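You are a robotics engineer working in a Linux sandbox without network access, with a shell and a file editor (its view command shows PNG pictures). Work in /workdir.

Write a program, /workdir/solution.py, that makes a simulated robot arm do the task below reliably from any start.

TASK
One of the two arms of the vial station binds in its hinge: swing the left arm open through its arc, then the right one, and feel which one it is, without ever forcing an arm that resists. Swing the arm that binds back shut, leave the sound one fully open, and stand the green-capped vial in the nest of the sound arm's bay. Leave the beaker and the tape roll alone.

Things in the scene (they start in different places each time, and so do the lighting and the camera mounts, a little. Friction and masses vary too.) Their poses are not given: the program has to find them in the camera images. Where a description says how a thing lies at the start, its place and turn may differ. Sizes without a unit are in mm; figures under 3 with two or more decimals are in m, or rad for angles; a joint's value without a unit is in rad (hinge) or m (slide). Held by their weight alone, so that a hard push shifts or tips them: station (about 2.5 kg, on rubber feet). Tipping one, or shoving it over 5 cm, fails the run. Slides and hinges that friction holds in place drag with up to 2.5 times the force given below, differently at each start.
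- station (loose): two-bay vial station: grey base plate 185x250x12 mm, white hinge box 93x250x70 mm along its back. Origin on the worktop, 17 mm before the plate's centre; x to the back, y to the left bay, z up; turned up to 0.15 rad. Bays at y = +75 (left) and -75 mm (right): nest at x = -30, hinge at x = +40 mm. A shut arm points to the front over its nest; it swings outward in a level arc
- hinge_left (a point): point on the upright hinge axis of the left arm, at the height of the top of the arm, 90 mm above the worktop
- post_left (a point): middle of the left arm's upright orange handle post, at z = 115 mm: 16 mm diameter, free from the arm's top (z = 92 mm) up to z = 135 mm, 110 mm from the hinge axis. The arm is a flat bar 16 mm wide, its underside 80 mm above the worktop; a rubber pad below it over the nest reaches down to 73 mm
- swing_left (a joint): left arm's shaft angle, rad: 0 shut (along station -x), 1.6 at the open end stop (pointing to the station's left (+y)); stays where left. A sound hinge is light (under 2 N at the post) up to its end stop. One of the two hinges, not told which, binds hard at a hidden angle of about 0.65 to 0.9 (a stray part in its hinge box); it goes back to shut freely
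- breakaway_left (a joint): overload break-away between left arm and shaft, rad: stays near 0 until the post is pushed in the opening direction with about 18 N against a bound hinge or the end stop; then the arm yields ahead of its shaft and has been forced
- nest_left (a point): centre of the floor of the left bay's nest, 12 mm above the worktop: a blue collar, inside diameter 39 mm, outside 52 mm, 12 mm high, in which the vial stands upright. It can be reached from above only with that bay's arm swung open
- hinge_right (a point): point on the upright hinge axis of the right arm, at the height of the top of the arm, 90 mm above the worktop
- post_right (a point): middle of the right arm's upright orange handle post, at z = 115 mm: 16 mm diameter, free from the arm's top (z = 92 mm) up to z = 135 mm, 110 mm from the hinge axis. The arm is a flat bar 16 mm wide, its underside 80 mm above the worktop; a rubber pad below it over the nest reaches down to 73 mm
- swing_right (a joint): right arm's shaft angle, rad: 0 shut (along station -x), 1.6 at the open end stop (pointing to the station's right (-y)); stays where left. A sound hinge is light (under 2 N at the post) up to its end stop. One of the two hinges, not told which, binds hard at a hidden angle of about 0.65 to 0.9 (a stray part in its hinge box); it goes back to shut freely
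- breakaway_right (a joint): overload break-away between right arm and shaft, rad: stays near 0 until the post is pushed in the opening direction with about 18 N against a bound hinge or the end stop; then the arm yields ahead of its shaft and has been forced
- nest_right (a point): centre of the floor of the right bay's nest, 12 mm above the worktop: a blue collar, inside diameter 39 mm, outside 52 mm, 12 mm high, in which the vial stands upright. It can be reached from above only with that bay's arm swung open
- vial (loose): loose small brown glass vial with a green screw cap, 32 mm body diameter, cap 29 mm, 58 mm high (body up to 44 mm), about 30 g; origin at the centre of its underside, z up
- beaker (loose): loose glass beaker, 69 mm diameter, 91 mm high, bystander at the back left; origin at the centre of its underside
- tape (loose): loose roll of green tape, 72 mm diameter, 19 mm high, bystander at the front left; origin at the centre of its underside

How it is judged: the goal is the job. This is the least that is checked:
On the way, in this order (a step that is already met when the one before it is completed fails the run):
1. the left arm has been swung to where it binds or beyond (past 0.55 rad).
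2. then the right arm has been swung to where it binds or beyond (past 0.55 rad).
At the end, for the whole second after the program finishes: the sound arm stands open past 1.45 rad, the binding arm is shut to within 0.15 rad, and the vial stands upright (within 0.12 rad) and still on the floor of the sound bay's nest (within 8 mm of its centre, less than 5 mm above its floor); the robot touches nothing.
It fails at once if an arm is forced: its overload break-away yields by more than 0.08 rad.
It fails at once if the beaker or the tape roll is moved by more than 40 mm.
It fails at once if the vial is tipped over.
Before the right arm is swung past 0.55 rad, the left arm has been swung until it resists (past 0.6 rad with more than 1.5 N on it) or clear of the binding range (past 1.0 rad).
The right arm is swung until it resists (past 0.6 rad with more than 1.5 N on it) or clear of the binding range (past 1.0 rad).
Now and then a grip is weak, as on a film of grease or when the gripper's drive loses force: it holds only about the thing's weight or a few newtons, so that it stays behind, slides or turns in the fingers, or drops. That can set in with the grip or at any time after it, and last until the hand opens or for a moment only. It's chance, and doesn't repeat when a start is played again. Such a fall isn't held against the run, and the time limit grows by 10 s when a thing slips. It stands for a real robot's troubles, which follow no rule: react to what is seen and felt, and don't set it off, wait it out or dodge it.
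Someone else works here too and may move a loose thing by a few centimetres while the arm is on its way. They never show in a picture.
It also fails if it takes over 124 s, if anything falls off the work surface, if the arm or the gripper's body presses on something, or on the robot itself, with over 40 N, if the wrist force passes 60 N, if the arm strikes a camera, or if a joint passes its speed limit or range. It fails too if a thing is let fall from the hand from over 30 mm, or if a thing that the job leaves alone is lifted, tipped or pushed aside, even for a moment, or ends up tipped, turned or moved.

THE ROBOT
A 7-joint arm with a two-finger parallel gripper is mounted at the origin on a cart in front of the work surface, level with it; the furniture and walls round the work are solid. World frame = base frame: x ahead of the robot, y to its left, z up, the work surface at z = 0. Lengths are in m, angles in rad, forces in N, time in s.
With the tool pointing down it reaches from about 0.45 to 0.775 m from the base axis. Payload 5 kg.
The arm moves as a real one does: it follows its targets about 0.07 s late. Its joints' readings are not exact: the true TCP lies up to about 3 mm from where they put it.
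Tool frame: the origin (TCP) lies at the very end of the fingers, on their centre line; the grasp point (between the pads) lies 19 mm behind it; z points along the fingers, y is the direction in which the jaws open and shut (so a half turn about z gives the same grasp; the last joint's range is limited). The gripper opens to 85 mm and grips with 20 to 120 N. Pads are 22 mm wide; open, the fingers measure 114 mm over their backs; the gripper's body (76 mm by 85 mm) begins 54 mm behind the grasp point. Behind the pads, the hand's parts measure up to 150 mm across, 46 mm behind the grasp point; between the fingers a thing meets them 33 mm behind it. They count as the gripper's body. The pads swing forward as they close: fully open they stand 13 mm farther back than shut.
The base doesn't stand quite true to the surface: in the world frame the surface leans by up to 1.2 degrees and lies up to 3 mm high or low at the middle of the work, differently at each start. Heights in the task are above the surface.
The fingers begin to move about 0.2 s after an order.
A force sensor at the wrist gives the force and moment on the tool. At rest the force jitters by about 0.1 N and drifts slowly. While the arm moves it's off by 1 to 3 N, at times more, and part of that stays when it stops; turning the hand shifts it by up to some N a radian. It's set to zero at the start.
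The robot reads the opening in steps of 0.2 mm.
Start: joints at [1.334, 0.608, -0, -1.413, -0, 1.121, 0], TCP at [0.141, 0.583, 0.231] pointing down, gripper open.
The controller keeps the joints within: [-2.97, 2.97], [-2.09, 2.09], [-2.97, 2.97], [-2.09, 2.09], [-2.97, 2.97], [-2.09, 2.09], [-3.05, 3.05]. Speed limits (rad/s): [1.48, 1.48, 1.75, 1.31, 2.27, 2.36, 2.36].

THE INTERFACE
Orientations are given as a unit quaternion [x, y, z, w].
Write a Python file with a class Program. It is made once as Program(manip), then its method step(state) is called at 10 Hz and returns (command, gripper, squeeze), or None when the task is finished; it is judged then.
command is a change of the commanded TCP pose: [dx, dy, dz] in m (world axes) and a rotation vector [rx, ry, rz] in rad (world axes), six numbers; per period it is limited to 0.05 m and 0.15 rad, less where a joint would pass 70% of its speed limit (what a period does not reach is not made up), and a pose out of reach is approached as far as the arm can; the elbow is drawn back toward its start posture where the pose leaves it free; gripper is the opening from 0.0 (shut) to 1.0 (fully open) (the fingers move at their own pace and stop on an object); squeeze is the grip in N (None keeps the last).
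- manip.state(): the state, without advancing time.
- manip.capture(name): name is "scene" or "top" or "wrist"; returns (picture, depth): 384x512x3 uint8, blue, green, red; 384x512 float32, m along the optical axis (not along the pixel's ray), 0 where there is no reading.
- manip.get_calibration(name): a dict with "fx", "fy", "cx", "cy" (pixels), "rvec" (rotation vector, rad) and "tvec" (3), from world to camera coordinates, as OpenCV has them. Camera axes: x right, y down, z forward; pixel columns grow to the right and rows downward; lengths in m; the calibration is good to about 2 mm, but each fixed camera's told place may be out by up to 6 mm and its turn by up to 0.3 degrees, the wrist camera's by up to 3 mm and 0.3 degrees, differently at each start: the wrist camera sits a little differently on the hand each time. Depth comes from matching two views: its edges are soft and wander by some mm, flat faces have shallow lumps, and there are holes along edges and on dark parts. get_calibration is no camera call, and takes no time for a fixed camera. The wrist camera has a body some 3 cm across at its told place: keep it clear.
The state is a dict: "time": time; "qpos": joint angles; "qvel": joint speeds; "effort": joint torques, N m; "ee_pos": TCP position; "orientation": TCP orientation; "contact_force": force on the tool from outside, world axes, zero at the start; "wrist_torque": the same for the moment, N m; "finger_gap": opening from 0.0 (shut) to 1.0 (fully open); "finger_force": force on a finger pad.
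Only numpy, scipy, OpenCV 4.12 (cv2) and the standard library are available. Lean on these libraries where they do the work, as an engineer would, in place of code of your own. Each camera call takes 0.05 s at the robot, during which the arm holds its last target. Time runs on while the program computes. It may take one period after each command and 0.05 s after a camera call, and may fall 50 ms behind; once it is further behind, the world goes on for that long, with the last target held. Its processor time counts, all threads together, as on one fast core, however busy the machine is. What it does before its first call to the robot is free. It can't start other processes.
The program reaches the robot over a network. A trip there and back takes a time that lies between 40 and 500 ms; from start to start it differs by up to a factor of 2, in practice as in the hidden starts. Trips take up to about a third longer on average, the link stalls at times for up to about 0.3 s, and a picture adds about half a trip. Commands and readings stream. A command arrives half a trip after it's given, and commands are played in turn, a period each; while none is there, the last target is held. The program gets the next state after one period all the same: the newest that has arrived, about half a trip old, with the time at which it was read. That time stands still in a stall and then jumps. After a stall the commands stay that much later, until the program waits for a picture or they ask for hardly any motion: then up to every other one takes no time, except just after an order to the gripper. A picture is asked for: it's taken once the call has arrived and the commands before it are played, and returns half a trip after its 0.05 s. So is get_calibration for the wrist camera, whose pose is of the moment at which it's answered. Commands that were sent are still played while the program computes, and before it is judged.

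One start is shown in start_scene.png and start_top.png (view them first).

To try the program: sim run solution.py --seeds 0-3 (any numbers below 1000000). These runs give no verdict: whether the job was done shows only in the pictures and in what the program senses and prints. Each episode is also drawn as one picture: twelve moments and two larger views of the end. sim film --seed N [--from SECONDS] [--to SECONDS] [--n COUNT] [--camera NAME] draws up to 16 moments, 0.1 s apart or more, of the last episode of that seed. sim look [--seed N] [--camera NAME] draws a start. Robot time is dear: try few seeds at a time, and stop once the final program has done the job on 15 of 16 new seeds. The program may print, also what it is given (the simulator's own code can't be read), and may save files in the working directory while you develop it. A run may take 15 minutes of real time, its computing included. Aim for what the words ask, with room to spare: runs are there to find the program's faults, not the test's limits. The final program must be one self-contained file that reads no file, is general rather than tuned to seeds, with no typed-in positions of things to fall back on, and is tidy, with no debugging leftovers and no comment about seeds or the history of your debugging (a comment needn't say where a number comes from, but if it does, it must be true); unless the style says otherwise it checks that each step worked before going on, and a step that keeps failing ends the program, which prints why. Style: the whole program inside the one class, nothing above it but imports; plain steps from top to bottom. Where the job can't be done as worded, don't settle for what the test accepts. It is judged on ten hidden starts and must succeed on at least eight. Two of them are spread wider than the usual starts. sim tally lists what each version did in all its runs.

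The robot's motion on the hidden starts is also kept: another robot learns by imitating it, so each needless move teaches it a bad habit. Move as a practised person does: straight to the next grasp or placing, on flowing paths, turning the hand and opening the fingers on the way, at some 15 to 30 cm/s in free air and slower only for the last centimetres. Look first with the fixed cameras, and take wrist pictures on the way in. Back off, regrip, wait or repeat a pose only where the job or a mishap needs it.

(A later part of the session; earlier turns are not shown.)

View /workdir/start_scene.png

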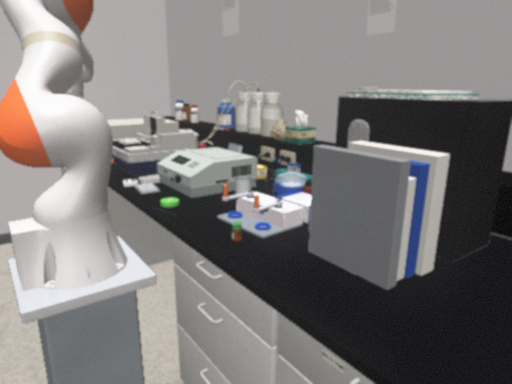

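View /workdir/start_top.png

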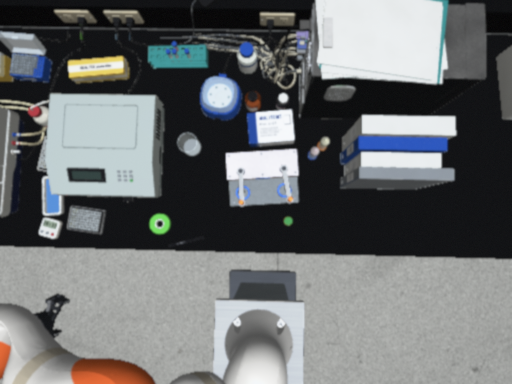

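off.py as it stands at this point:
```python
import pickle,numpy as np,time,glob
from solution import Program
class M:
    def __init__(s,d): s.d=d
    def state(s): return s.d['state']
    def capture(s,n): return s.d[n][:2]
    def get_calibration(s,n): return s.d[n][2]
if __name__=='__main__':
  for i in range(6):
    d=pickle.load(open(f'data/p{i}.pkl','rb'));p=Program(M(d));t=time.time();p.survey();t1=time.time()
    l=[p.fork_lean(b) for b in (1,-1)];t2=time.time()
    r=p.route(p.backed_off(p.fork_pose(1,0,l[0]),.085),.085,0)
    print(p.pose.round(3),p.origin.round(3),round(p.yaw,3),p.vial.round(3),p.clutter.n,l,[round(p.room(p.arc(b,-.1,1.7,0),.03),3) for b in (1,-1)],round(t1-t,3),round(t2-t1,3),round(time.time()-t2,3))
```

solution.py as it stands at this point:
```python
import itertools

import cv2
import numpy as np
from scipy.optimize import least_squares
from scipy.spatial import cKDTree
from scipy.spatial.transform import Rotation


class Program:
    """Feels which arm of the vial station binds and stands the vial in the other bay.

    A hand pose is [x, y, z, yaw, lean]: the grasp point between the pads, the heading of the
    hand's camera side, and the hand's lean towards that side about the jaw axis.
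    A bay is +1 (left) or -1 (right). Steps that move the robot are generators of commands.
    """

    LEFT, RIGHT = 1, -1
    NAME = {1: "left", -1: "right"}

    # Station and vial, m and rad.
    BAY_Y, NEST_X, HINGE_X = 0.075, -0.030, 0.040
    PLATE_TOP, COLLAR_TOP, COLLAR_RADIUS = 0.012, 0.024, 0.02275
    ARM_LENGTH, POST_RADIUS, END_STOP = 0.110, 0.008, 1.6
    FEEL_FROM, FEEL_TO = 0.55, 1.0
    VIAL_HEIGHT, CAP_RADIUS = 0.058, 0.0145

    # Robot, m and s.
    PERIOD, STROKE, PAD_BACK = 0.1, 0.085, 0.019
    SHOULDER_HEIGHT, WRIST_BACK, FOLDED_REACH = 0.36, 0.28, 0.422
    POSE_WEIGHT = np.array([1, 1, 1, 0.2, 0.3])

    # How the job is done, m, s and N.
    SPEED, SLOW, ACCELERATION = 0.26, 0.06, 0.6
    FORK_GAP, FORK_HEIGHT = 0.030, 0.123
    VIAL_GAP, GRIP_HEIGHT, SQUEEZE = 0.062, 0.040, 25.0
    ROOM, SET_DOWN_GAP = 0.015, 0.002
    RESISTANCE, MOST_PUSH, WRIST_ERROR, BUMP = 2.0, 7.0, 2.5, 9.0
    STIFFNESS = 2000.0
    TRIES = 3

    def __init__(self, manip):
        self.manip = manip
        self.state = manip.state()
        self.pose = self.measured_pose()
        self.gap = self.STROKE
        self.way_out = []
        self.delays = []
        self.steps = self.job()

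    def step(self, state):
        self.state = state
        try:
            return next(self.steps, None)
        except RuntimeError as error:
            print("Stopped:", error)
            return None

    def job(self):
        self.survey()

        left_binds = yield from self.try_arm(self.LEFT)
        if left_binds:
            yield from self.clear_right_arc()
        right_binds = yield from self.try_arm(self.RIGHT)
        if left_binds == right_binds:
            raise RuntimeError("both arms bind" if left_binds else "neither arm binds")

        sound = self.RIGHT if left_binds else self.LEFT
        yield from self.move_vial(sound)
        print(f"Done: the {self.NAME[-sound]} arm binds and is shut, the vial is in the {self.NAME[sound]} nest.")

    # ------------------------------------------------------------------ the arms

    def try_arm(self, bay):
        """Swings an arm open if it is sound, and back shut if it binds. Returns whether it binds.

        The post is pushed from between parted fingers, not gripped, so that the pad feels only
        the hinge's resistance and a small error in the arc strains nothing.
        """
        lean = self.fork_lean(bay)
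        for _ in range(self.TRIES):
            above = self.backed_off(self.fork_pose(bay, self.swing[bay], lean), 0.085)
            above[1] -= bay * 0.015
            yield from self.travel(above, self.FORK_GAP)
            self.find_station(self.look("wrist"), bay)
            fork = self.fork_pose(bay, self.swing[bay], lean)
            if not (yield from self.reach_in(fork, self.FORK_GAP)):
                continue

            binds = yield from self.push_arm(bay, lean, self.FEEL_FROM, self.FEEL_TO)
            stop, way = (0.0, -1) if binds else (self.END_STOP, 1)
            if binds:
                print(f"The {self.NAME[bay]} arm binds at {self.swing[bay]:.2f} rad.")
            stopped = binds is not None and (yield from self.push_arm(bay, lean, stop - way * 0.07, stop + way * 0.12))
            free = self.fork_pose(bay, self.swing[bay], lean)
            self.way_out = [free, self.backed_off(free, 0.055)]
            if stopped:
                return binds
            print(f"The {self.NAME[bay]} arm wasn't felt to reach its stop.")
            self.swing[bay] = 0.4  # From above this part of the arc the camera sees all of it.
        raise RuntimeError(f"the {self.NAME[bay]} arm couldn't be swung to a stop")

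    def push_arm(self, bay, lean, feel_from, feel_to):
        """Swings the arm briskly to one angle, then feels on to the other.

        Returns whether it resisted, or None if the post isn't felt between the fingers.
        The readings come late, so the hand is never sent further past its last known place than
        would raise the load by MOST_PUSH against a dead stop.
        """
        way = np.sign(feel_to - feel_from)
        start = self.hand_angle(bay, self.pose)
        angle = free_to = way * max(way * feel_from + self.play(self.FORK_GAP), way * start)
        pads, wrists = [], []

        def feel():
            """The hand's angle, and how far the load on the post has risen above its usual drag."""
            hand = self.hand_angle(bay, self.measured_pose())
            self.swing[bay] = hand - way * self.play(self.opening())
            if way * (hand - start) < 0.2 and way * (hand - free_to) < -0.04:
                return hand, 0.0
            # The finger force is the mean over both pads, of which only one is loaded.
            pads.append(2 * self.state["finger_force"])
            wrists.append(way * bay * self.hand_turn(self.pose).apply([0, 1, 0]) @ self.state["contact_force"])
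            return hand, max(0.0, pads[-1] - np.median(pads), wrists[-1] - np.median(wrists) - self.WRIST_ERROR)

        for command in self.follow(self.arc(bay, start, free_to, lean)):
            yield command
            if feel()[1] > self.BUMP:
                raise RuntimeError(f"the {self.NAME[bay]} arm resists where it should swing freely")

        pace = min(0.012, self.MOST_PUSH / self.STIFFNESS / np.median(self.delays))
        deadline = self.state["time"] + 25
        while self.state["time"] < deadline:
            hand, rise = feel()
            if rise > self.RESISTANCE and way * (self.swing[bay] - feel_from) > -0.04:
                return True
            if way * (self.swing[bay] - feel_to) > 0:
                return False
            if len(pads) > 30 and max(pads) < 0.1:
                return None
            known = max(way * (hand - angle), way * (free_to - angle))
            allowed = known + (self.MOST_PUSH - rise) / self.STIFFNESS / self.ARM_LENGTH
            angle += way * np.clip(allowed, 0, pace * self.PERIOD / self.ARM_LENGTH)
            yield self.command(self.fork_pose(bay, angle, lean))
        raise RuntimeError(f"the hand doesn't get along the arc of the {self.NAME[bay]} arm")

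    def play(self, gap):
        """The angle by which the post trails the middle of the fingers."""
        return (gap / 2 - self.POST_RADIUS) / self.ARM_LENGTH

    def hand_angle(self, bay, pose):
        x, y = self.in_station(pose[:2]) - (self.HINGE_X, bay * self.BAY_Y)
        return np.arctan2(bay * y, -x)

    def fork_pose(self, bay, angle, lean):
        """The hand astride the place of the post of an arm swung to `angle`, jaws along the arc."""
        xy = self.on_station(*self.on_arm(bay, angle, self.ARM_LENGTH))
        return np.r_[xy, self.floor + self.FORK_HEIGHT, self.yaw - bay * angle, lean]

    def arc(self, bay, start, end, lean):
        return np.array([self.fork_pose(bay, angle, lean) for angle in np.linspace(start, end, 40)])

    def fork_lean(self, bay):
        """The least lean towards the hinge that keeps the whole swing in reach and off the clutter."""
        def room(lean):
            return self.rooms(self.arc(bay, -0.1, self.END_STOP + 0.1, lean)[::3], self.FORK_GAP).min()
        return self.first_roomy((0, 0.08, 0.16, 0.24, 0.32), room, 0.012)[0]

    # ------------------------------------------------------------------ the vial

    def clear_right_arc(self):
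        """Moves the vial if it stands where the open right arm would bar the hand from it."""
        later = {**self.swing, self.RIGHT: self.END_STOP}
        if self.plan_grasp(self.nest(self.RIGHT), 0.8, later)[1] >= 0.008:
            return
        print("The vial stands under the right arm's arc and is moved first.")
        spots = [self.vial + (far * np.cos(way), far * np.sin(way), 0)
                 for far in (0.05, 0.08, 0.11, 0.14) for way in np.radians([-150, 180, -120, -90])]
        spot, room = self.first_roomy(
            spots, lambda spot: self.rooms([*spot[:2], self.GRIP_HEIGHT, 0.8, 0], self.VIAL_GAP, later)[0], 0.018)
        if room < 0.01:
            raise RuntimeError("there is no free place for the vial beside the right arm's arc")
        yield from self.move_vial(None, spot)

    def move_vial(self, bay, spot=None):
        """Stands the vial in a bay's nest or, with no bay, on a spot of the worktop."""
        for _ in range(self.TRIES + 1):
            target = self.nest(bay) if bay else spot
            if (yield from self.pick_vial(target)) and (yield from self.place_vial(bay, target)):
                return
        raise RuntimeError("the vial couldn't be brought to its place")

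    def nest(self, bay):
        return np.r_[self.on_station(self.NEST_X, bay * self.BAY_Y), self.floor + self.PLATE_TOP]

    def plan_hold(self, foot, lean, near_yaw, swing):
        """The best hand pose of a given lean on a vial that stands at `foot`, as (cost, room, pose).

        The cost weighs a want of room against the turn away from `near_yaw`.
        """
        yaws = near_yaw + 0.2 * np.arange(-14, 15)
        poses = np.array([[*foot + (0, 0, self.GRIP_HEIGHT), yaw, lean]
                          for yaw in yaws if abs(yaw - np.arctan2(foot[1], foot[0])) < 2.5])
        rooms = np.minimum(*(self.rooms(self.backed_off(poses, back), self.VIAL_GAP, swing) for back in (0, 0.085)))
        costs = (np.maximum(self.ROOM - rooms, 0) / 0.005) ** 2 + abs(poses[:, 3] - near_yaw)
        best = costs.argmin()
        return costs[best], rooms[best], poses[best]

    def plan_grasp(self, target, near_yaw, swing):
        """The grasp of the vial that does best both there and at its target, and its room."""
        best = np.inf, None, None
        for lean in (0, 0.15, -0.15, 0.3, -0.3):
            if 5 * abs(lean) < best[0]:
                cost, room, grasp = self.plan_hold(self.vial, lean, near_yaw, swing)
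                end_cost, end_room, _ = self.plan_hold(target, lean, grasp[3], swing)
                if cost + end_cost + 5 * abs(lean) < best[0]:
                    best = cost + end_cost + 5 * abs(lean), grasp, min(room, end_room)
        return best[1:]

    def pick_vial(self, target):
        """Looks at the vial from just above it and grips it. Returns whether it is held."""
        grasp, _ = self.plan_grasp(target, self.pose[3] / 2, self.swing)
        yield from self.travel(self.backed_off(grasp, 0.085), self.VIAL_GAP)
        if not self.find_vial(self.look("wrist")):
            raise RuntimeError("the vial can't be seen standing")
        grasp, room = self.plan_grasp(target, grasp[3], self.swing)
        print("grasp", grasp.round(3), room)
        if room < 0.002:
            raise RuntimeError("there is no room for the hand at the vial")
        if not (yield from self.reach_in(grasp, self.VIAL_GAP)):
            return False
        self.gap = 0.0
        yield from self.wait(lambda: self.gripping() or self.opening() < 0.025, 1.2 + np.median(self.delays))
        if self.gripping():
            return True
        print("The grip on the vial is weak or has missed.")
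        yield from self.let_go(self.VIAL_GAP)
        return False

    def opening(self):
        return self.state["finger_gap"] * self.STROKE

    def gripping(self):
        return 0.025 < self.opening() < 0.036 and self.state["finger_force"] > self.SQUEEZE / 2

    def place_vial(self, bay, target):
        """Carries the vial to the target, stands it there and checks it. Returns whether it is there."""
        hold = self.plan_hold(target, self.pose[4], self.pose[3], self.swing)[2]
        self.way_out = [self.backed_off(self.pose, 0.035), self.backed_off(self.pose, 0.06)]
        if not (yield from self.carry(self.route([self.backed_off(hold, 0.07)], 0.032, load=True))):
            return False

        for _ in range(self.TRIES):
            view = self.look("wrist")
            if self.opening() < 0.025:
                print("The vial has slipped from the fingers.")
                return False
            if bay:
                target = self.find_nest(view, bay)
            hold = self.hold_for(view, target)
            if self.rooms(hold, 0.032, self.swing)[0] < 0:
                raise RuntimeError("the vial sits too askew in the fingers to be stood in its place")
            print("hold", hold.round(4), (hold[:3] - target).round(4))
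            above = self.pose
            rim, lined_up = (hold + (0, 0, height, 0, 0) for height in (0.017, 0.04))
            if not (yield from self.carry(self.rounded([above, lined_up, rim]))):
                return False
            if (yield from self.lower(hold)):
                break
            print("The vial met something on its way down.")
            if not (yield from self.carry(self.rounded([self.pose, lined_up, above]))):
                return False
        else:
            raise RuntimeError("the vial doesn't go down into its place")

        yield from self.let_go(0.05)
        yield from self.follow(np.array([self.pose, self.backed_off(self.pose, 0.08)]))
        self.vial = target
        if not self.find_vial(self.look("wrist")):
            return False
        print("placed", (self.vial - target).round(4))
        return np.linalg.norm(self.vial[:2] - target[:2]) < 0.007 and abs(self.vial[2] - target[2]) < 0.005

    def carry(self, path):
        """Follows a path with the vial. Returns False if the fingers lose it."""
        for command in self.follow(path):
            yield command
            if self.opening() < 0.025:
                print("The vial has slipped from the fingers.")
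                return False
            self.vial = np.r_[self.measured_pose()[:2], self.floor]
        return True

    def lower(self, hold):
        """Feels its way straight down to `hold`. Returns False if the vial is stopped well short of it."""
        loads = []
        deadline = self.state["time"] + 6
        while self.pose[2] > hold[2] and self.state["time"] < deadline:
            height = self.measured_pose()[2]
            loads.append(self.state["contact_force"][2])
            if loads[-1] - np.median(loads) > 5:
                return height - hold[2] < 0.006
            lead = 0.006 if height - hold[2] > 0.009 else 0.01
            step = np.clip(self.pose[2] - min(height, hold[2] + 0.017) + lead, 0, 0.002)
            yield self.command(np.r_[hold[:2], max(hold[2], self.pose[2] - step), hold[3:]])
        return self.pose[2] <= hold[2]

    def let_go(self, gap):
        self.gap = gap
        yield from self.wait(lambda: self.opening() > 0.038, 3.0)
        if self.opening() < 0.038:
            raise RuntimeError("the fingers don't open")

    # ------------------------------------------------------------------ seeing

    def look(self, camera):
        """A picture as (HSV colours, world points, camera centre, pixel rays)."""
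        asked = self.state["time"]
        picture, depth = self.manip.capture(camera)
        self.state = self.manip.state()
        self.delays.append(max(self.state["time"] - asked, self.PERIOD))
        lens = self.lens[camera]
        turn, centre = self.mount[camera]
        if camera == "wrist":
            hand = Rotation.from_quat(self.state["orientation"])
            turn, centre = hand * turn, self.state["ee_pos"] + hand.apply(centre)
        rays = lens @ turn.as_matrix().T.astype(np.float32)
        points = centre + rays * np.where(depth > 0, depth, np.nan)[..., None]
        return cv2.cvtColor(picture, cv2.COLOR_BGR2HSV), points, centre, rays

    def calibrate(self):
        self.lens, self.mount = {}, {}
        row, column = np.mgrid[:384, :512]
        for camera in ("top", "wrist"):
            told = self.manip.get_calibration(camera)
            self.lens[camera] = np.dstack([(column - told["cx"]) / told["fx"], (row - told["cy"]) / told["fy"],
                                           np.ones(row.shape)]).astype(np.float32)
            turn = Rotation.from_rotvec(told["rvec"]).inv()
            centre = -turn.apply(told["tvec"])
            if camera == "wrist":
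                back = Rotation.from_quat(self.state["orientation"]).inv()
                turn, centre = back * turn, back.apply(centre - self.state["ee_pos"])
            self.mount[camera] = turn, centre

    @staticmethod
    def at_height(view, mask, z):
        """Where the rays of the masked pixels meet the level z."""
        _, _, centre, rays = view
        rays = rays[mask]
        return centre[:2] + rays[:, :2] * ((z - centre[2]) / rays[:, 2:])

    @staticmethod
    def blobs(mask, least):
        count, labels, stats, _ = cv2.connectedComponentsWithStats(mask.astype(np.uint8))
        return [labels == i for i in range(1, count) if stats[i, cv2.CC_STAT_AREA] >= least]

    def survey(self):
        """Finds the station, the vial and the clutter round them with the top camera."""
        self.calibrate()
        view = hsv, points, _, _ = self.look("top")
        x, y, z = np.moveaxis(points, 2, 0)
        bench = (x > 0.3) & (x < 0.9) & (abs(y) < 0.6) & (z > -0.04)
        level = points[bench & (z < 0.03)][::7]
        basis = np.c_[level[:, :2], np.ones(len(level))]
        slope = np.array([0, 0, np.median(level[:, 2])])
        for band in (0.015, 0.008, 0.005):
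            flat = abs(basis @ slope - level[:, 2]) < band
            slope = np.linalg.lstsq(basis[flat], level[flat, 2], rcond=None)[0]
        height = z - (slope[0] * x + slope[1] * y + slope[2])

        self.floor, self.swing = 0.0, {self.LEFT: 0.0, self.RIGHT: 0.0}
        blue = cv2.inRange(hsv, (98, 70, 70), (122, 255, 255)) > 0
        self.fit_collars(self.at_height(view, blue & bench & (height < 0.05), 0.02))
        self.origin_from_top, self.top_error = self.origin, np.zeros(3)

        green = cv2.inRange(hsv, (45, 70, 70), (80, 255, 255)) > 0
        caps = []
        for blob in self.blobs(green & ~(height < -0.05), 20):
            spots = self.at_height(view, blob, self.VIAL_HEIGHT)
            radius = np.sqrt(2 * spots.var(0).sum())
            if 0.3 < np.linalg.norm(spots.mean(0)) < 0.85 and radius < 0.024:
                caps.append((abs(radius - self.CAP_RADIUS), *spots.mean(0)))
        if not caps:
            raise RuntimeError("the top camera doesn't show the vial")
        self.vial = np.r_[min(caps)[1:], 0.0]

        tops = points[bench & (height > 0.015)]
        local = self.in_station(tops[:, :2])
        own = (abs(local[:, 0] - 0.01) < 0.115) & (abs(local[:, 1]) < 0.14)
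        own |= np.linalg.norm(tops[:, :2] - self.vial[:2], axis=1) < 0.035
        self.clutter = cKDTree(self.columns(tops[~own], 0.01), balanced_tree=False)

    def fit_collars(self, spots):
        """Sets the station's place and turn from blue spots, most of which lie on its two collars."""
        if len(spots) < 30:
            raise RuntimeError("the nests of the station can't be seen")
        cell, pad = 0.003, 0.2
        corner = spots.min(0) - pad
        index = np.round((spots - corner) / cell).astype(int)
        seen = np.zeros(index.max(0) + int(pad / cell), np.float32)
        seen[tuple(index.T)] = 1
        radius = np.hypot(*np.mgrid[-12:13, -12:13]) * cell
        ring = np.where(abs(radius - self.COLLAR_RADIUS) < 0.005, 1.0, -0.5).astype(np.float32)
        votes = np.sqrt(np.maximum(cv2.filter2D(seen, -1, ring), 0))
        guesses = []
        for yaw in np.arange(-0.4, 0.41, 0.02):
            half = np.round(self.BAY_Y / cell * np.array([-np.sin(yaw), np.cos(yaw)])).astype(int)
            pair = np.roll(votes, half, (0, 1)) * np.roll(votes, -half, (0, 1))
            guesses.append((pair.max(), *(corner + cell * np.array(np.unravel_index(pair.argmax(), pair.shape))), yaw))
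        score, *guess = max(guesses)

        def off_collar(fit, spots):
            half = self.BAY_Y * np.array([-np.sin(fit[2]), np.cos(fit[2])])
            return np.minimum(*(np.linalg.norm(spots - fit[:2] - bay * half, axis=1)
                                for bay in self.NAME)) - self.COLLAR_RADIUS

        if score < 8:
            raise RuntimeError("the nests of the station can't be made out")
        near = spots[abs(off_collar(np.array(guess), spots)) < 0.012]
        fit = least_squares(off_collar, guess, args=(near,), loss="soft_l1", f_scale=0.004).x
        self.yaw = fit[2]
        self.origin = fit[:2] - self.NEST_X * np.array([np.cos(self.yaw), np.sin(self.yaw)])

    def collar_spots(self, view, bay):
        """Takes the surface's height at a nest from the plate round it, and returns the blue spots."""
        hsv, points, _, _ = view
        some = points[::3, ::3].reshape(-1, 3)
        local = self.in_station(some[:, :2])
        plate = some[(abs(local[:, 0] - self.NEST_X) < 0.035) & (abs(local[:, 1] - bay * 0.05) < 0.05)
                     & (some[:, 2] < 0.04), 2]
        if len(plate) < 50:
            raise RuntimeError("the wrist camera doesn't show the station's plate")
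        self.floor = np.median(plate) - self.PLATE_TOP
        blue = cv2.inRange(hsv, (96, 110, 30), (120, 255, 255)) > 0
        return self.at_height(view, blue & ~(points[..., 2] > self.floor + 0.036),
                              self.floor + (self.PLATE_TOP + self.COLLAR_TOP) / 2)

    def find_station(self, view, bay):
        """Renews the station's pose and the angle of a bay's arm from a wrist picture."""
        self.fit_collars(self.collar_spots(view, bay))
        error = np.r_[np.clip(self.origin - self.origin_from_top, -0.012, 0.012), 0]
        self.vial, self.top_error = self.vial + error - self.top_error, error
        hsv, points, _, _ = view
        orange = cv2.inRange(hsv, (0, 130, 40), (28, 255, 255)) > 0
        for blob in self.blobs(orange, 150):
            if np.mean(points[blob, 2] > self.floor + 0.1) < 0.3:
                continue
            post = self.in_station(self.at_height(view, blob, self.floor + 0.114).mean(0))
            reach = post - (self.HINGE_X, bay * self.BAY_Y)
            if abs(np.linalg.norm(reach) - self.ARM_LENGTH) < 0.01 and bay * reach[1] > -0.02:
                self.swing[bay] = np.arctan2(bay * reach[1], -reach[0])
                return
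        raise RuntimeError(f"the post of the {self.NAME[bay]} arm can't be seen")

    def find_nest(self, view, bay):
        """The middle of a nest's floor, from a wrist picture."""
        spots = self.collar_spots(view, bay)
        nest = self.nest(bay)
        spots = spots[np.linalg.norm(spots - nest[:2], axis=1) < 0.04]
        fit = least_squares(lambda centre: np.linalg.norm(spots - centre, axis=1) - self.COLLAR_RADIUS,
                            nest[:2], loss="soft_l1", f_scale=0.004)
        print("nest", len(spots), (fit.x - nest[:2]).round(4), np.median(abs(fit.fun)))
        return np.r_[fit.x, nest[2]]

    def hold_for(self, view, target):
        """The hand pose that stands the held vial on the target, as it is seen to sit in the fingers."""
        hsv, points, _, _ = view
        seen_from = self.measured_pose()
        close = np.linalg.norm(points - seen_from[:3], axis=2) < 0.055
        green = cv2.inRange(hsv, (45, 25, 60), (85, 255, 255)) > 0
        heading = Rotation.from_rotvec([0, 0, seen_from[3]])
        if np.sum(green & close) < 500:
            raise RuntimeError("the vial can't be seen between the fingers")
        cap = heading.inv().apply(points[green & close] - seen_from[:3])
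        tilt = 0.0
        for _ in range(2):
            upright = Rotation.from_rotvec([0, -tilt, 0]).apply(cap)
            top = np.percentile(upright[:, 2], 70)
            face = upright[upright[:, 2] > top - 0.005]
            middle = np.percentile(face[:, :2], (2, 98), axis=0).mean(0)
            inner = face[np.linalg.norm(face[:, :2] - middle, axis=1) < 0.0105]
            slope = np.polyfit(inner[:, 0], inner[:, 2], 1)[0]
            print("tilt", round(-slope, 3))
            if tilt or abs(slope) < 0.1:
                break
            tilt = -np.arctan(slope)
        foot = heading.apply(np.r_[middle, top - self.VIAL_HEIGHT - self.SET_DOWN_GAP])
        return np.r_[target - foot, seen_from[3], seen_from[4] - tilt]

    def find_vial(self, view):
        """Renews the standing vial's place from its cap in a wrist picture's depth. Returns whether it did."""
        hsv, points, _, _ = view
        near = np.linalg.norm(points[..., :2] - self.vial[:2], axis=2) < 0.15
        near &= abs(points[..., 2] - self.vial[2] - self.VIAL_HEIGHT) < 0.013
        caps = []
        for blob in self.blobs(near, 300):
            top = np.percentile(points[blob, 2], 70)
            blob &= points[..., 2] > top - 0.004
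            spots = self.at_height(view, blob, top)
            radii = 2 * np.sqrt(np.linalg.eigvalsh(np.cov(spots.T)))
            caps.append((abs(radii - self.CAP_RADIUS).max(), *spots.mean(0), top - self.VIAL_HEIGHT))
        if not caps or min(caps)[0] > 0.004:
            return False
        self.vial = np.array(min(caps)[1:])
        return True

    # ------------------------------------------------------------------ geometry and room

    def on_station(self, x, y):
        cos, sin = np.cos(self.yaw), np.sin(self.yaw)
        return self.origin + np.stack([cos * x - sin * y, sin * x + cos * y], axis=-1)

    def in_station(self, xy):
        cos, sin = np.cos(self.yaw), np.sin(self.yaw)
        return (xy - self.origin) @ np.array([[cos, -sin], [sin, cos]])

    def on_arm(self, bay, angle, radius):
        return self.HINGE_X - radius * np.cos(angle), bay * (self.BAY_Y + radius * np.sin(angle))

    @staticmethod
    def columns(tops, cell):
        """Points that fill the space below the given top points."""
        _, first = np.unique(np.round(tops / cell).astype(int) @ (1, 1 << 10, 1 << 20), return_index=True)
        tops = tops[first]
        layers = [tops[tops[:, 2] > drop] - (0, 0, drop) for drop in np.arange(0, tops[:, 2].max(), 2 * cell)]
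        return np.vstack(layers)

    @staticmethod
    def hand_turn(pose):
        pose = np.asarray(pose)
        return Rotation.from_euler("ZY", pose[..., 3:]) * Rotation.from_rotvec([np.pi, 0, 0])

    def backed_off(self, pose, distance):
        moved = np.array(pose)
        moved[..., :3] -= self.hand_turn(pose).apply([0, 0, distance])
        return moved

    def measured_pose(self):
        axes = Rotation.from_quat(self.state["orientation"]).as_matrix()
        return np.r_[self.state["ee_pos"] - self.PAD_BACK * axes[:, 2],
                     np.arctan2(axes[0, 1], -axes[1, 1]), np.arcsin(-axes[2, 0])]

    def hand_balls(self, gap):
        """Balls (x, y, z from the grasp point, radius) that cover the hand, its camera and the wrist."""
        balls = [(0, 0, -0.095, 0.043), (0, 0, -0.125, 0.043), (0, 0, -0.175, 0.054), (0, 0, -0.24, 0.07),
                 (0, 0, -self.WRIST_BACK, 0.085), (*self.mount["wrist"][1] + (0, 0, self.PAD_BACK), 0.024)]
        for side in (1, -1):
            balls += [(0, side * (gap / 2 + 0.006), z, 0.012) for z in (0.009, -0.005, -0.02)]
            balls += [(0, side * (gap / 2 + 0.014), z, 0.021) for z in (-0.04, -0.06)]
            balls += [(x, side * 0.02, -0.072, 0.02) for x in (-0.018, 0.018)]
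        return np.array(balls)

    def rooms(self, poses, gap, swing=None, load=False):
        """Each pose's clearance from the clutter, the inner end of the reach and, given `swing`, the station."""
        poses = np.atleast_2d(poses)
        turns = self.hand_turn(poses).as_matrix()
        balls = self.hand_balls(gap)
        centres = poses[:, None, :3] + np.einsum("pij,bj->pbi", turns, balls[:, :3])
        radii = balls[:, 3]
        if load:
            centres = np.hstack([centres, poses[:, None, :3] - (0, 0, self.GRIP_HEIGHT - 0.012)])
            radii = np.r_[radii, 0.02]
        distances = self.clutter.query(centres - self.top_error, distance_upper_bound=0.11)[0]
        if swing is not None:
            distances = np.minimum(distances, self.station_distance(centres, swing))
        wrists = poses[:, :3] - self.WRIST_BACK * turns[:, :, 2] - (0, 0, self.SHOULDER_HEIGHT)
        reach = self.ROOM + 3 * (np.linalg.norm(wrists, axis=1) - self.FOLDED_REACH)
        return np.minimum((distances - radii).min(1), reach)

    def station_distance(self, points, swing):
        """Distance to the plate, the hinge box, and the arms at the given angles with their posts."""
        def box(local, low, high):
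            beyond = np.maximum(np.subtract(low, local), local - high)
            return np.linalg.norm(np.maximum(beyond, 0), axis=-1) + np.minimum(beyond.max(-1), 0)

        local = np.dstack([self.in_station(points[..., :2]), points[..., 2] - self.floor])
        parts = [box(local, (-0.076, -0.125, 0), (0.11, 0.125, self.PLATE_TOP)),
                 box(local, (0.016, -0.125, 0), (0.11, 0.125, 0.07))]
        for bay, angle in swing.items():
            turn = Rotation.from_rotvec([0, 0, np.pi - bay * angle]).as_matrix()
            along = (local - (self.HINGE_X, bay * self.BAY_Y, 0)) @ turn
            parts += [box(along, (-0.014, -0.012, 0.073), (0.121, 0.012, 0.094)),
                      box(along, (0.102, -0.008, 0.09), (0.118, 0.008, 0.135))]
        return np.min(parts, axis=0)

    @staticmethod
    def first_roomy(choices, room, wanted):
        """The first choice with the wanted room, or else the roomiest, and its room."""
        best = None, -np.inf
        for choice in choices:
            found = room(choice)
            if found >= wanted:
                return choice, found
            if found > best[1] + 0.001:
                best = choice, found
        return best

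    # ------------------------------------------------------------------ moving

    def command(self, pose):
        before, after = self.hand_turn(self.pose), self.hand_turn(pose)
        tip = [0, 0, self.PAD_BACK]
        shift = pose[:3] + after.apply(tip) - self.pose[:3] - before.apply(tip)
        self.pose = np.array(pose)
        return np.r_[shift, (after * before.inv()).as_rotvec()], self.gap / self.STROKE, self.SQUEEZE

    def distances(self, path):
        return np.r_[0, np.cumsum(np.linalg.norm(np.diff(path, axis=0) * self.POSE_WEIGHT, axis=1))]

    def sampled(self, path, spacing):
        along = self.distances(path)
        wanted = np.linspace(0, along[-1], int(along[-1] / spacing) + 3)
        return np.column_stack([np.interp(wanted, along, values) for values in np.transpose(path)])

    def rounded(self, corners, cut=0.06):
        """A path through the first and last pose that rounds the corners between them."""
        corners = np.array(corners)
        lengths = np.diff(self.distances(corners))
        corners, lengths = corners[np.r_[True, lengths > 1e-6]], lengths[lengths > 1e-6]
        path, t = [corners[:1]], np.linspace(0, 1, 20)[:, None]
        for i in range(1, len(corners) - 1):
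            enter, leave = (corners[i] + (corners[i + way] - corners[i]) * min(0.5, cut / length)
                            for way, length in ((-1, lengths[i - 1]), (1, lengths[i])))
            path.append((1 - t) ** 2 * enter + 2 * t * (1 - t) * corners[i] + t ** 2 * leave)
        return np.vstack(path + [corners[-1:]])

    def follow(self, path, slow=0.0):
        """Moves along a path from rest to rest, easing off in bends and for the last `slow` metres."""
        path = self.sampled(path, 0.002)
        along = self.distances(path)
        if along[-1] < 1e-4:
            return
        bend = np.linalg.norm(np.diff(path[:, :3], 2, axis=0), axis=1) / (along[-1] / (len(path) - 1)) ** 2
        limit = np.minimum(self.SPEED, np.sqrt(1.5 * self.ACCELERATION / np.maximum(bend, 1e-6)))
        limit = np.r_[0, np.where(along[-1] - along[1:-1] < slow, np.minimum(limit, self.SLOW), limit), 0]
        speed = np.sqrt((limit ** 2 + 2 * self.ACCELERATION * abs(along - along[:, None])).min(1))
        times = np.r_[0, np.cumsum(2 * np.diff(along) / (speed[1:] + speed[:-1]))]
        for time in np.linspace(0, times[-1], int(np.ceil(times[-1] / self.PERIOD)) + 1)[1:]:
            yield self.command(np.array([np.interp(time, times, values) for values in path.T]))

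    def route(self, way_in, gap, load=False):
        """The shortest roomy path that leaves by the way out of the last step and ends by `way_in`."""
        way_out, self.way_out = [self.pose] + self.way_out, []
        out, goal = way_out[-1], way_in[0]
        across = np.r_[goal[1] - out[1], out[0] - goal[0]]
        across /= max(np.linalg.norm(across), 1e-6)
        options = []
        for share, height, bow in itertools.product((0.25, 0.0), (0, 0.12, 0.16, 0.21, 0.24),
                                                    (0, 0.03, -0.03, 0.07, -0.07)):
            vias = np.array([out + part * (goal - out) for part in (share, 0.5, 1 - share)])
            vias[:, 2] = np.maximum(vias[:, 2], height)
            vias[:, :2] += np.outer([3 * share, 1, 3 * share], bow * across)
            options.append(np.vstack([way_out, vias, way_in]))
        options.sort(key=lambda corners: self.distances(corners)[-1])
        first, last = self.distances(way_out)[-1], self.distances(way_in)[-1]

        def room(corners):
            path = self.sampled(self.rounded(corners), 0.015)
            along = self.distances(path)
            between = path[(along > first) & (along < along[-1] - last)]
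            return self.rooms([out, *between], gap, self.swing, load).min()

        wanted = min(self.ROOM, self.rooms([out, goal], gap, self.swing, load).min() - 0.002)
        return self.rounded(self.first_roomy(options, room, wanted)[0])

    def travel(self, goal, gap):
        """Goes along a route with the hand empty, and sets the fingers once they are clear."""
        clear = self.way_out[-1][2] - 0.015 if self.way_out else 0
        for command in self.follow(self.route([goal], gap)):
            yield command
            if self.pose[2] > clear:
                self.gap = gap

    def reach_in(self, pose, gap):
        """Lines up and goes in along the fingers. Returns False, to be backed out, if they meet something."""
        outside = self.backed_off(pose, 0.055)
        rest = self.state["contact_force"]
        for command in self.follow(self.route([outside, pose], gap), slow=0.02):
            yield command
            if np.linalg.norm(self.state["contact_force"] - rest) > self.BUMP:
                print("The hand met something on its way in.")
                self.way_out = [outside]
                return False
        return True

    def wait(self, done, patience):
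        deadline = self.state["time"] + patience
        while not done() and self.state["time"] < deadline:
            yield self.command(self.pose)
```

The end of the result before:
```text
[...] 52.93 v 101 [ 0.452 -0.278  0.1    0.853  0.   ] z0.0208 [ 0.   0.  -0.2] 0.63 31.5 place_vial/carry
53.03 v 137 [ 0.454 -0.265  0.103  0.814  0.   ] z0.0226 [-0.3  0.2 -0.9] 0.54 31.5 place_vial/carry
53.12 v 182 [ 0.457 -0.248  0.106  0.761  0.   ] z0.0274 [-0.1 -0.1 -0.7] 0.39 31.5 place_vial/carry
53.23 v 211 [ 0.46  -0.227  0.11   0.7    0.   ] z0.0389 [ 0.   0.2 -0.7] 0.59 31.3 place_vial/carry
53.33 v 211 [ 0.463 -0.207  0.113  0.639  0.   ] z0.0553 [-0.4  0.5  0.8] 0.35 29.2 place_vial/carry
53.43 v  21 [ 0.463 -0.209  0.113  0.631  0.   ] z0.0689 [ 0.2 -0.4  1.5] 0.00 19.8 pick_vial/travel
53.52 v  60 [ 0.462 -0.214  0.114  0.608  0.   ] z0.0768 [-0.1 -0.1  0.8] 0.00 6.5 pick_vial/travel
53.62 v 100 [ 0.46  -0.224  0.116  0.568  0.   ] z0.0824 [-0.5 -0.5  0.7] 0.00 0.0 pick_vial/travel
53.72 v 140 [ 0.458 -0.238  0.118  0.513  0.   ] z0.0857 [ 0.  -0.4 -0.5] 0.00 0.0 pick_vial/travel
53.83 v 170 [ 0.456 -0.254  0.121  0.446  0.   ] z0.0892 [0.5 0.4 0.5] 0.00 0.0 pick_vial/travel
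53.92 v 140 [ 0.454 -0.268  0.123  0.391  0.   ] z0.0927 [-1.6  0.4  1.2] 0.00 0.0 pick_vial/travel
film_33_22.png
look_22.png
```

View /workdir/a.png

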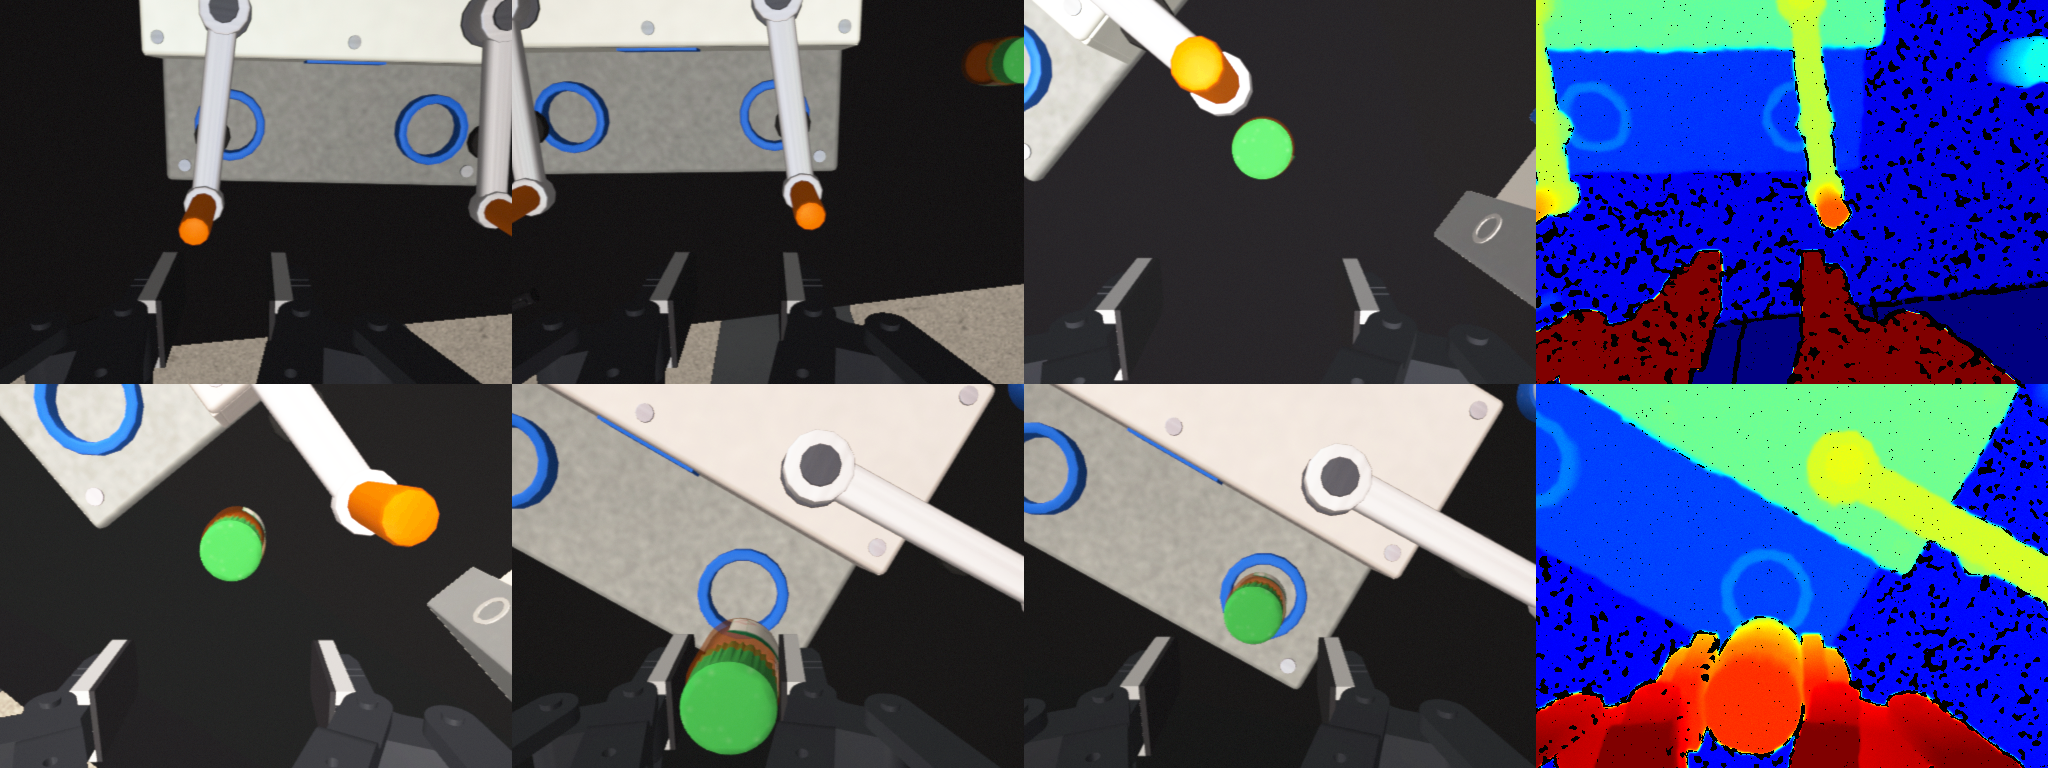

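```bash
cd /workdir; python3 - <<'E'
import pickle,glob,numpy as np
from scipy.spatial.transform import Rotation as R
e=[]
for f in glob.glob('data/r17*.pkl'):
    for p in pickle.load(open(f,'rb'))['pics']:
        st=p['st'];g=st['ee_pos']-.019*R.from_quat(st['orientation']).as_matrix()[:,2]
        e.append((np.linalg.norm(g-p['pose'][:3])*1e3,abs(st['qvel']).max()))
e=np.array(e);print(len(e),np.percentile(e,[50,90,100],axis=0))
E
cat > ed.py <<'E'
s=open('solution.py').read()
def rep(a,b):
    global s
    assert s.count(a)==1,(s.count(a),a); s=s.replace(a,b)
def between(a,b,new):
    global s
    i=s.index(a);j=s.index(b,i);s=s[:i]+new+s[j:]
between('    def job(self):','    def push_arm','''    def job(self):
        self.survey()

        left_binds = yield from self.swing_arm(self.LEFT)
        if left_binds and self.right_arm_would_bar_vial():
            yield from self.move_vial_aside()
        right_binds = yield from self.swing_arm(self.RIGHT)
        if left_binds == right_binds:
            raise RuntimeError("both arms bind" if left_binds else "neither arm binds")

        sound = self.RIGHT if left_binds else self.LEFT
        placed = yield from self.move_vial(sound)
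        if not placed and sound == self.RIGHT:
            print("The open right arm bars the way to the vial.")
            yield from self.swing_arm(self.RIGHT, self.SHUT)
            yield from self.move_vial_aside()
            yield from self.swing_arm(self.RIGHT, self.OPEN)
            placed = yield from self.move_vial(sound)
        if not placed:
            raise RuntimeError("there is no room for the hand at the vial")
        print(f"Done: the {self.NAME[-sound]} arm binds and is shut, the vial is in the {self.NAME[sound]} nest.")

    # ------------------------------------------------------------------ the arms

    def swing_arm(self, bay, way=None):
        """Swings an arm to its OPEN or SHUT stop. Returns whether it ends shut.

        With no `way` given it feels through the binding range, and goes on if the arm is sound
        and back if it binds. The post is pushed from between parted fingers, so that the pad
        feels only the hinge's resistance and a small error in the arc strains nothing.
        """
        lean = self.fork_lean(bay)
        for _ in range(self.TRIES):
            # The camera sees both nests only from above the first part of the arc.
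            above = self.backed_off(self.fork_pose(bay, min(self.swing[bay], 0.3), lean), 0.085)
            yield from self.travel(above, self.FORK_GAP)
            self.find_station(self.look("wrist"), bay)
            if not (yield from self.reach_in(self.fork_pose(bay, self.swing[bay], lean), self.FORK_GAP)):
                continue

            if way is None:
                binds = yield from self.push_arm(bay, lean, self.FEEL_FROM, self.FEEL_TO)
                if binds is not None:
                    way = self.SHUT if binds else self.OPEN
                    print(f"The {self.NAME[bay]} arm", f"binds at {self.swing[bay]:.2f} rad." if binds else "is sound.")
            stopped = False
            if way is not None:
                stop = self.END_STOP if way == self.OPEN else 0.0
                stopped = yield from self.push_arm(bay, lean, stop - way * 0.07, stop + way * 0.12)
            free = self.fork_pose(bay, self.swing[bay], lean)
            self.way_out = [free, self.backed_off(free, 0.055)]
            if stopped:
                return way == self.SHUT
            print(f"The {self.NAME[bay]} arm wasn't felt to reach its stop.")
            if way == self.OPEN:
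                way = None
        raise RuntimeError(f"the {self.NAME[bay]} arm couldn't be swung to a stop")

''')
rep('''    NAME = {''','''    OPEN, SHUT = 1, -1
    NAME = {''')
rep("    STIFFNESS = 2000.0\n","    STIFFNESS = {OPEN: 2000.0, SHUT: 3200.0}\n")
rep("way = np.sign(feel_to - feel_from)","way = self.OPEN if feel_to > feel_from else self.SHUT")
rep("self.MOST_PUSH / self.STIFFNESS /","self.MOST_PUSH / self.STIFFNESS[way] /")
rep("rise) / self.STIFFNESS /","rise) / self.STIFFNESS[way] /")
between('    def clear_right_arc','    def nest(','''    def right_arm_would_bar_vial(self):
        return self.plan_grasp(self.nest(self.RIGHT), 0.8, {**self.swing, self.RIGHT: self.END_STOP})[1] < 0.008

    def move_vial_aside(self):
        """Stands the vial on the nearest free spot at which the open right arm is out of the way."""
        print("The vial stands too near the end of the right arm's arc and is moved aside.")
        later = {**self.swing, self.RIGHT: self.END_STOP}
        spots = [self.vial + (far * np.cos(heading), far * np.sin(heading), 0)
                 for far in (0.05, 0.08, 0.11, 0.14) for heading in np.radians([-150, 180, -120, -90])]
        spot, room = self.first_roomy(spots, lambda spot: self.plan_hold(spot, 0, 0, later)[1], self.ROOM)
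        if room < 0.008 or not (yield from self.move_vial(None, spot)):
            raise RuntimeError("there is no room to move the vial out of the right arm's way")

    def move_vial(self, bay, spot=None):
        """Stands the vial in a bay's nest or, with no bay, on a spot of the worktop.

        Returns False if the hand has no room at the vial.
        """
        for _ in range(self.VIAL_TRIES):
            target = self.nest(bay) if bay else spot
            grasp = yield from self.sight_vial(target)
            if grasp is None:
                return False
            if (yield from self.grip_vial(grasp)) and (yield from self.place_vial(bay, target)):
                return True
        raise RuntimeError("the vial couldn't be brought to its place")

''')
rep("    TRIES = 3\n","    TRIES, VIAL_TRIES = 3, 5\n")
rep("(0, 0.15, -0.15, 0.3, -0.3)","(0, 0.15, -0.15, 0.3, -0.3, -0.45)")
rep("foot[0])) < 2.5]","foot[0])) < 2.2]")
between('    def pick_vial','    def opening(','''    def sight_vial(self, target):
        """Looks at the vial on the way in. Returns the grasp for it, or None if there is no room."""
        grasp, _ = self.plan_grasp(target, self.pose[3] / 2, self.swing)
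        for height in (0.085, 0.17):
            above = self.backed_off(grasp, height)
            if self.rooms(above, self.VIAL_GAP, self.swing)[0] < 0.003:
                continue
            yield from self.travel(above, self.VIAL_GAP)
            if self.find_vial(self.look("wrist")):
                grasp, room = self.plan_grasp(target, grasp[3], self.swing)
                print("grasp", grasp.round(3), room)
                return grasp if room > 0.004 else None
        post = self.fork_pose(self.RIGHT, self.swing[self.RIGHT], 0)
        if self.swing[self.RIGHT] > self.FEEL_TO and np.linalg.norm(post[:2] - self.vial[:2]) < 0.09:
            return None
        raise RuntimeError("the vial can't be seen standing")

    def grip_vial(self, grasp):
        """Returns whether the vial is firmly held."""
        if not (yield from self.reach_in(grasp, self.VIAL_GAP)):
            return False
        self.gap = 0.0
        yield from self.wait(lambda: self.firm() or self.empty(), 1.2 + np.median(self.delays))
        if self.firm():
            return True
        print("The grip on the vial is weak or has missed.")
        yield from self.let_go()
        return False

''')
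between('    def gripping(','    # ------------------------------------------------------------------ seeing','''    def empty(self):
        return self.opening() < 0.025

    def firm(self):
        return not self.empty() and self.opening() < 0.036 and self.state["finger_force"] > self.SQUEEZE / 4

    def place_vial(self, bay, target):
        """Carries the vial to the target, stands it there and checks it. Returns whether it is there."""
        grasp = self.pose
        above = self.backed_off(self.plan_hold(target, grasp[4], grasp[3], self.swing)[2], 0.07)
        # Straight up past the cap first, so that a vial that stays behind isn't knocked over.
        self.way_out = [self.backed_off(grasp, 0.035), self.backed_off(grasp, 0.06)]
        for command in self.follow(self.route([above], self.VIAL_WIDTH, load=True)):
            yield command
            if self.lost_vial():
                return False
            if not self.firm() and np.linalg.norm(self.measured_pose()[:3] - grasp[:3]) < 0.04:
                yield from self.put_back(grasp)
                return False

        for _ in range(self.TRIES):
            view = self.look("wrist")
            if self.lost_vial():
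                return False
            if bay:
                target = self.find_nest(view, bay)
            hold = self.hold_for(view, target)
            print("hold", hold.round(4), (hold[:3] - target).round(4))
            lined_up, over_rim = (hold + (0, 0, height, 0, 0) for height in (0.04, 0.015))
            yield from self.follow(self.rounded([above, lined_up, over_rim]))
            short = yield from self.lower(hold)
            if self.lost_vial():
                return False
            if short < 0.006:
                break
            print("The vial met something on its way down.")
            yield from self.follow(self.rounded([self.pose, lined_up, above]))
        else:
            raise RuntimeError("the vial doesn't go down into its place")

        yield from self.let_go()
        yield from self.follow(np.array([self.pose, self.backed_off(self.pose, 0.08)]))
        self.vial = target
        if not self.find_vial(self.look("wrist")):
            return False
        print("placed", (self.vial - target).round(4))
        return np.linalg.norm(self.vial[:2] - target[:2]) < 0.007 and abs(self.vial[2] - target[2]) < 0.005

    def lost_vial(self):
        """Whether the fingers have lost the vial. Until they do, notes the place under them."""
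        if self.empty():
            print("The vial has slipped from the fingers.")
            return True
        self.vial = np.r_[self.measured_pose()[:2], self.floor]
        return False

    def put_back(self, grasp):
        """Stands a vial that is weakly held back where it was gripped."""
        print("The grip on the vial has gone weak.")
        self.way_out = []
        yield from self.follow(self.route([self.backed_off(grasp, 0.06), self.backed_off(grasp, 0.045)], self.VIAL_WIDTH))
        yield from self.lower(grasp)
        if not self.empty():
            yield from self.let_go()
        self.way_out = [self.backed_off(grasp, 0.06)]

    def lower(self, goal):
        """Feels its way down to the goal while it has the vial. Returns how far short of it it stops."""
        start, loads = self.pose, []
        deadline = self.state["time"] + 10
        while self.pose[2] > goal[2] + 1e-6 and not self.empty() and self.state["time"] < deadline:
            height = self.measured_pose()[2]
            loads.append(self.state["contact_force"][2])
            if loads[-1] - np.median(loads) > 5:
                return height - goal[2]
            lowest = max(goal[2], self.pose[2] - 0.002, min(height, start[2]) - 0.007)
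            yield self.command(goal + (start - goal) * (min(lowest, self.pose[2]) - goal[2]) / (start[2] - goal[2]))
        return self.pose[2] - goal[2]

    def let_go(self):
        self.gap = self.RELEASE_GAP
        yield from self.wait(lambda: self.opening() > 0.038, 3.0)
        if self.opening() < 0.038:
            raise RuntimeError("the fingers don't open")
        self.way_out = [self.backed_off(self.pose, 0.06)]

''')
rep("""        yield from self.follow(np.array([self.pose, self.backed_off(self.pose, 0.08)]))
""","""        yield from self.travel(self.backed_off(self.pose, 0.08), self.RELEASE_GAP)
""")
rep("VIAL_HEIGHT, CAP_RADIUS = 0.058, 0.0145","VIAL_HEIGHT, VIAL_WIDTH, CAP_RADIUS = 0.058, 0.032, 0.0145")
rep("VIAL_GAP, GRIP_HEIGHT, SQUEEZE = 0.062, ","VIAL_GAP, RELEASE_GAP, GRIP_HEIGHT, SQUEEZE = 0.062, 0.05, ")
rep("""        return np.r_[target - foot, seen_from[3], seen_from[4] - tilt]
""","""        hold = np.r_[target - foot, self.pose[3], self.pose[4] - tilt]
        if abs(tilt) > 0.5 or self.rooms(hold, self.VIAL_WIDTH, self.swing)[0] < 0:
            raise RuntimeError("the vial sits too askew in the fingers to be stood in its place")
        return hold
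""")
between('    def find_vial','    # ------------------------------------------------------------------ geometry','''    def find_vial(self, view):
        """Renews the standing vial's place from its cap in a wrist picture. Returns whether it did."""
        hsv, points, _, _ = view
        near = abs(points[..., 2] - self.vial[2] - self.VIAL_HEIGHT) < 0.017
        near[near] = np.linalg.norm(points[near, :2] - self.vial[:2], axis=1) < 0.15
        green = cv2.inRange(hsv, (40, 20, 60), (90, 255, 255)) > 0
        # Over the black worktop the camera may burn the cap out to white; then its height has to do.
        for mask in (near & green, near):
            caps = []
            for blob in self.blobs(mask, 300):
                top = np.percentile(points[blob, 2], 70)
                spots = self.at_height(view, blob & (points[..., 2] > top - 0.004), top)
                radii = 2 * np.sqrt(np.linalg.eigvalsh(np.cov(spots.T)))
                caps.append((abs(radii - self.CAP_RADIUS).max(), *spots.mean(0), top - self.VIAL_HEIGHT))
            if caps and min(caps)[0] < 0.0035:
                self.vial = np.array(min(caps)[1:])
                return True
        return False

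''')
rep('''        print("nest", len(spots), (fit.x - nest[:2]).round(4), np.median(abs(fit.fun)))
''','''        if np.median(abs(fit.fun)) > 0.003:
            raise RuntimeError(f"the {self.NAME[bay]} nest can't be made out")
''')
rep('''        spots = spots[np.linalg.norm(spots - nest[:2], axis=1) < 0.04]
''','''        spots = spots[np.linalg.norm(spots - nest[:2], axis=1) < 0.065]
        if len(spots) < 300:
            raise RuntimeError(f"the {self.NAME[bay]} nest can't be seen")
''')
rep('''                            nest[:2], loss="soft_l1", f_scale=0.004)''','''                            np.median(spots, axis=0), loss="cauchy", f_scale=0.004)''')
open('solution.py','w').write(s)
E
python3 ed.py; cat > off2.py <<'E'
import pickle,glob,numpy as np
from off import M
from solution import Program
p=Program(M(pickle.load(open('data/p0.pkl','rb'))));p.survey()
for f in sorted(glob.glob('data/r1[67]*.pkl')):
    d=pickle.load(open(f,'rb'));out=[]
    for q in d['pics']:
        if q['pose'][2]<.145 and q['st']['finger_gap']>.5:
            ax=p.hand_turn(q['pose']).apply([0,0,.085]);p.vial=q['pose'][:3]+ax-(0,0,.04);v=p.vial.copy()
            out.append((p.find_vial((q['hsv'],q['P'],q['c'],q['rays'])),((p.vial-v)*1e3).round().tolist()))
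    print(f,out)
E
python3 off2.py
```

```text
81 [[0.04292586 0.0019809 ]
 [0.09726399 0.00587757]
 [0.13740462 0.01921914]]
data/r16289865.pkl []
data/r16294947.pkl []
data/r16499589.pkl [(True, [-13.0, 27.0, -5.0]), (True, [2.0, -1.0, 6.0])]
data/r16513184.pkl [(True, [8.0, -7.0, 2.0]), (True, [-1.0, -0.0, 7.0])]
data/r16769415.pkl [(True, [5.0, -7.0, 4.0]), (True, [-1.0, -1.0, 7.0])]
data/r16772407.pkl [(True, [2.0, -4.0, 0.0]), (True, [1.0, 1.0, 8.0])]
data/r16782820.pkl [(True, [6.0, -4.0, -3.0]), (True, [-0.0, -1.0, 7.0])]
data/r16797590.pkl [(True, [-24.0, -28.0, 0.0]), (True, [0.0, -2.0, 7.0])]
data/r16899044.pkl [(True, [25.0, -1.0, 5.0]), (True, [1.0, 1.0, 8.0])]
data/r16942231.pkl [(True, [2.0, -3.0, -3.0]), (True, [1.0, 2.0, 4.0])]
data/r16959100.pkl []
data/r17245182.pkl [(True, [-17.0, -18.0, 0.0]), (True, [1.0, -2.0, 5.0])]
data/r17251283.pkl [(True, [-2.0, -2.0, 0.0]), (True, [-0.0, -0.0, 6.0])]
data/r17261947.pkl [(True, [21.0, -5.0, 5.0]), (True, [1.0, 1.0, 5.0])]
data/r17271392.pkl [(True, [1.0, -2.0, -3.0]), (True, [2.0, 1.0, 6.0])]
data/r17364203.pkl [(True, [-3.0, -5.0, -2.0]), (True, [-4.0, 0.0, 7.0])]
data/r17475116.pkl [(True, [32.0, 17.0, 3.0])]
data/r17501402.pkl [(True, [-0.0, 8.0, 6.0]), (True, [1.0, -0.0, 5.0])]
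data/r17505600.pkl [(True, [-21.0, 22.0, 3.0]), (True, [1.0, -0.0, 5.0])]
data/r17508265.pkl [(True, [0.0, -3.0, -3.0]), (True, [0.0, 1.0, 6.0])]
data/r17613527.pkl [(True, [23.0, 22.0, 6.0]), (True, [-3.0, -0.0, 5.0])]
data/r17623458.pkl [(True, [-31.0, -16.0, -6.0]), (True, [-1.0, 1.0, 2.0])]
data/r17628799.pkl [(True, [-4.0, 2.0, 3.0]), (True, [1.0, 2.0, 3.0])]
data/r17735537.pkl [(True, [-0.0, -1.0, -1.0]), (True, [-1.0, -4.0, 1.0]), (True, [-1.0, 1.0, 4.0]), (True, [4.0, -0.0, -2.0]), (True, [1.0, -2.0, -0.0]), (True, [1.0, -0.0, 4.0])]
```

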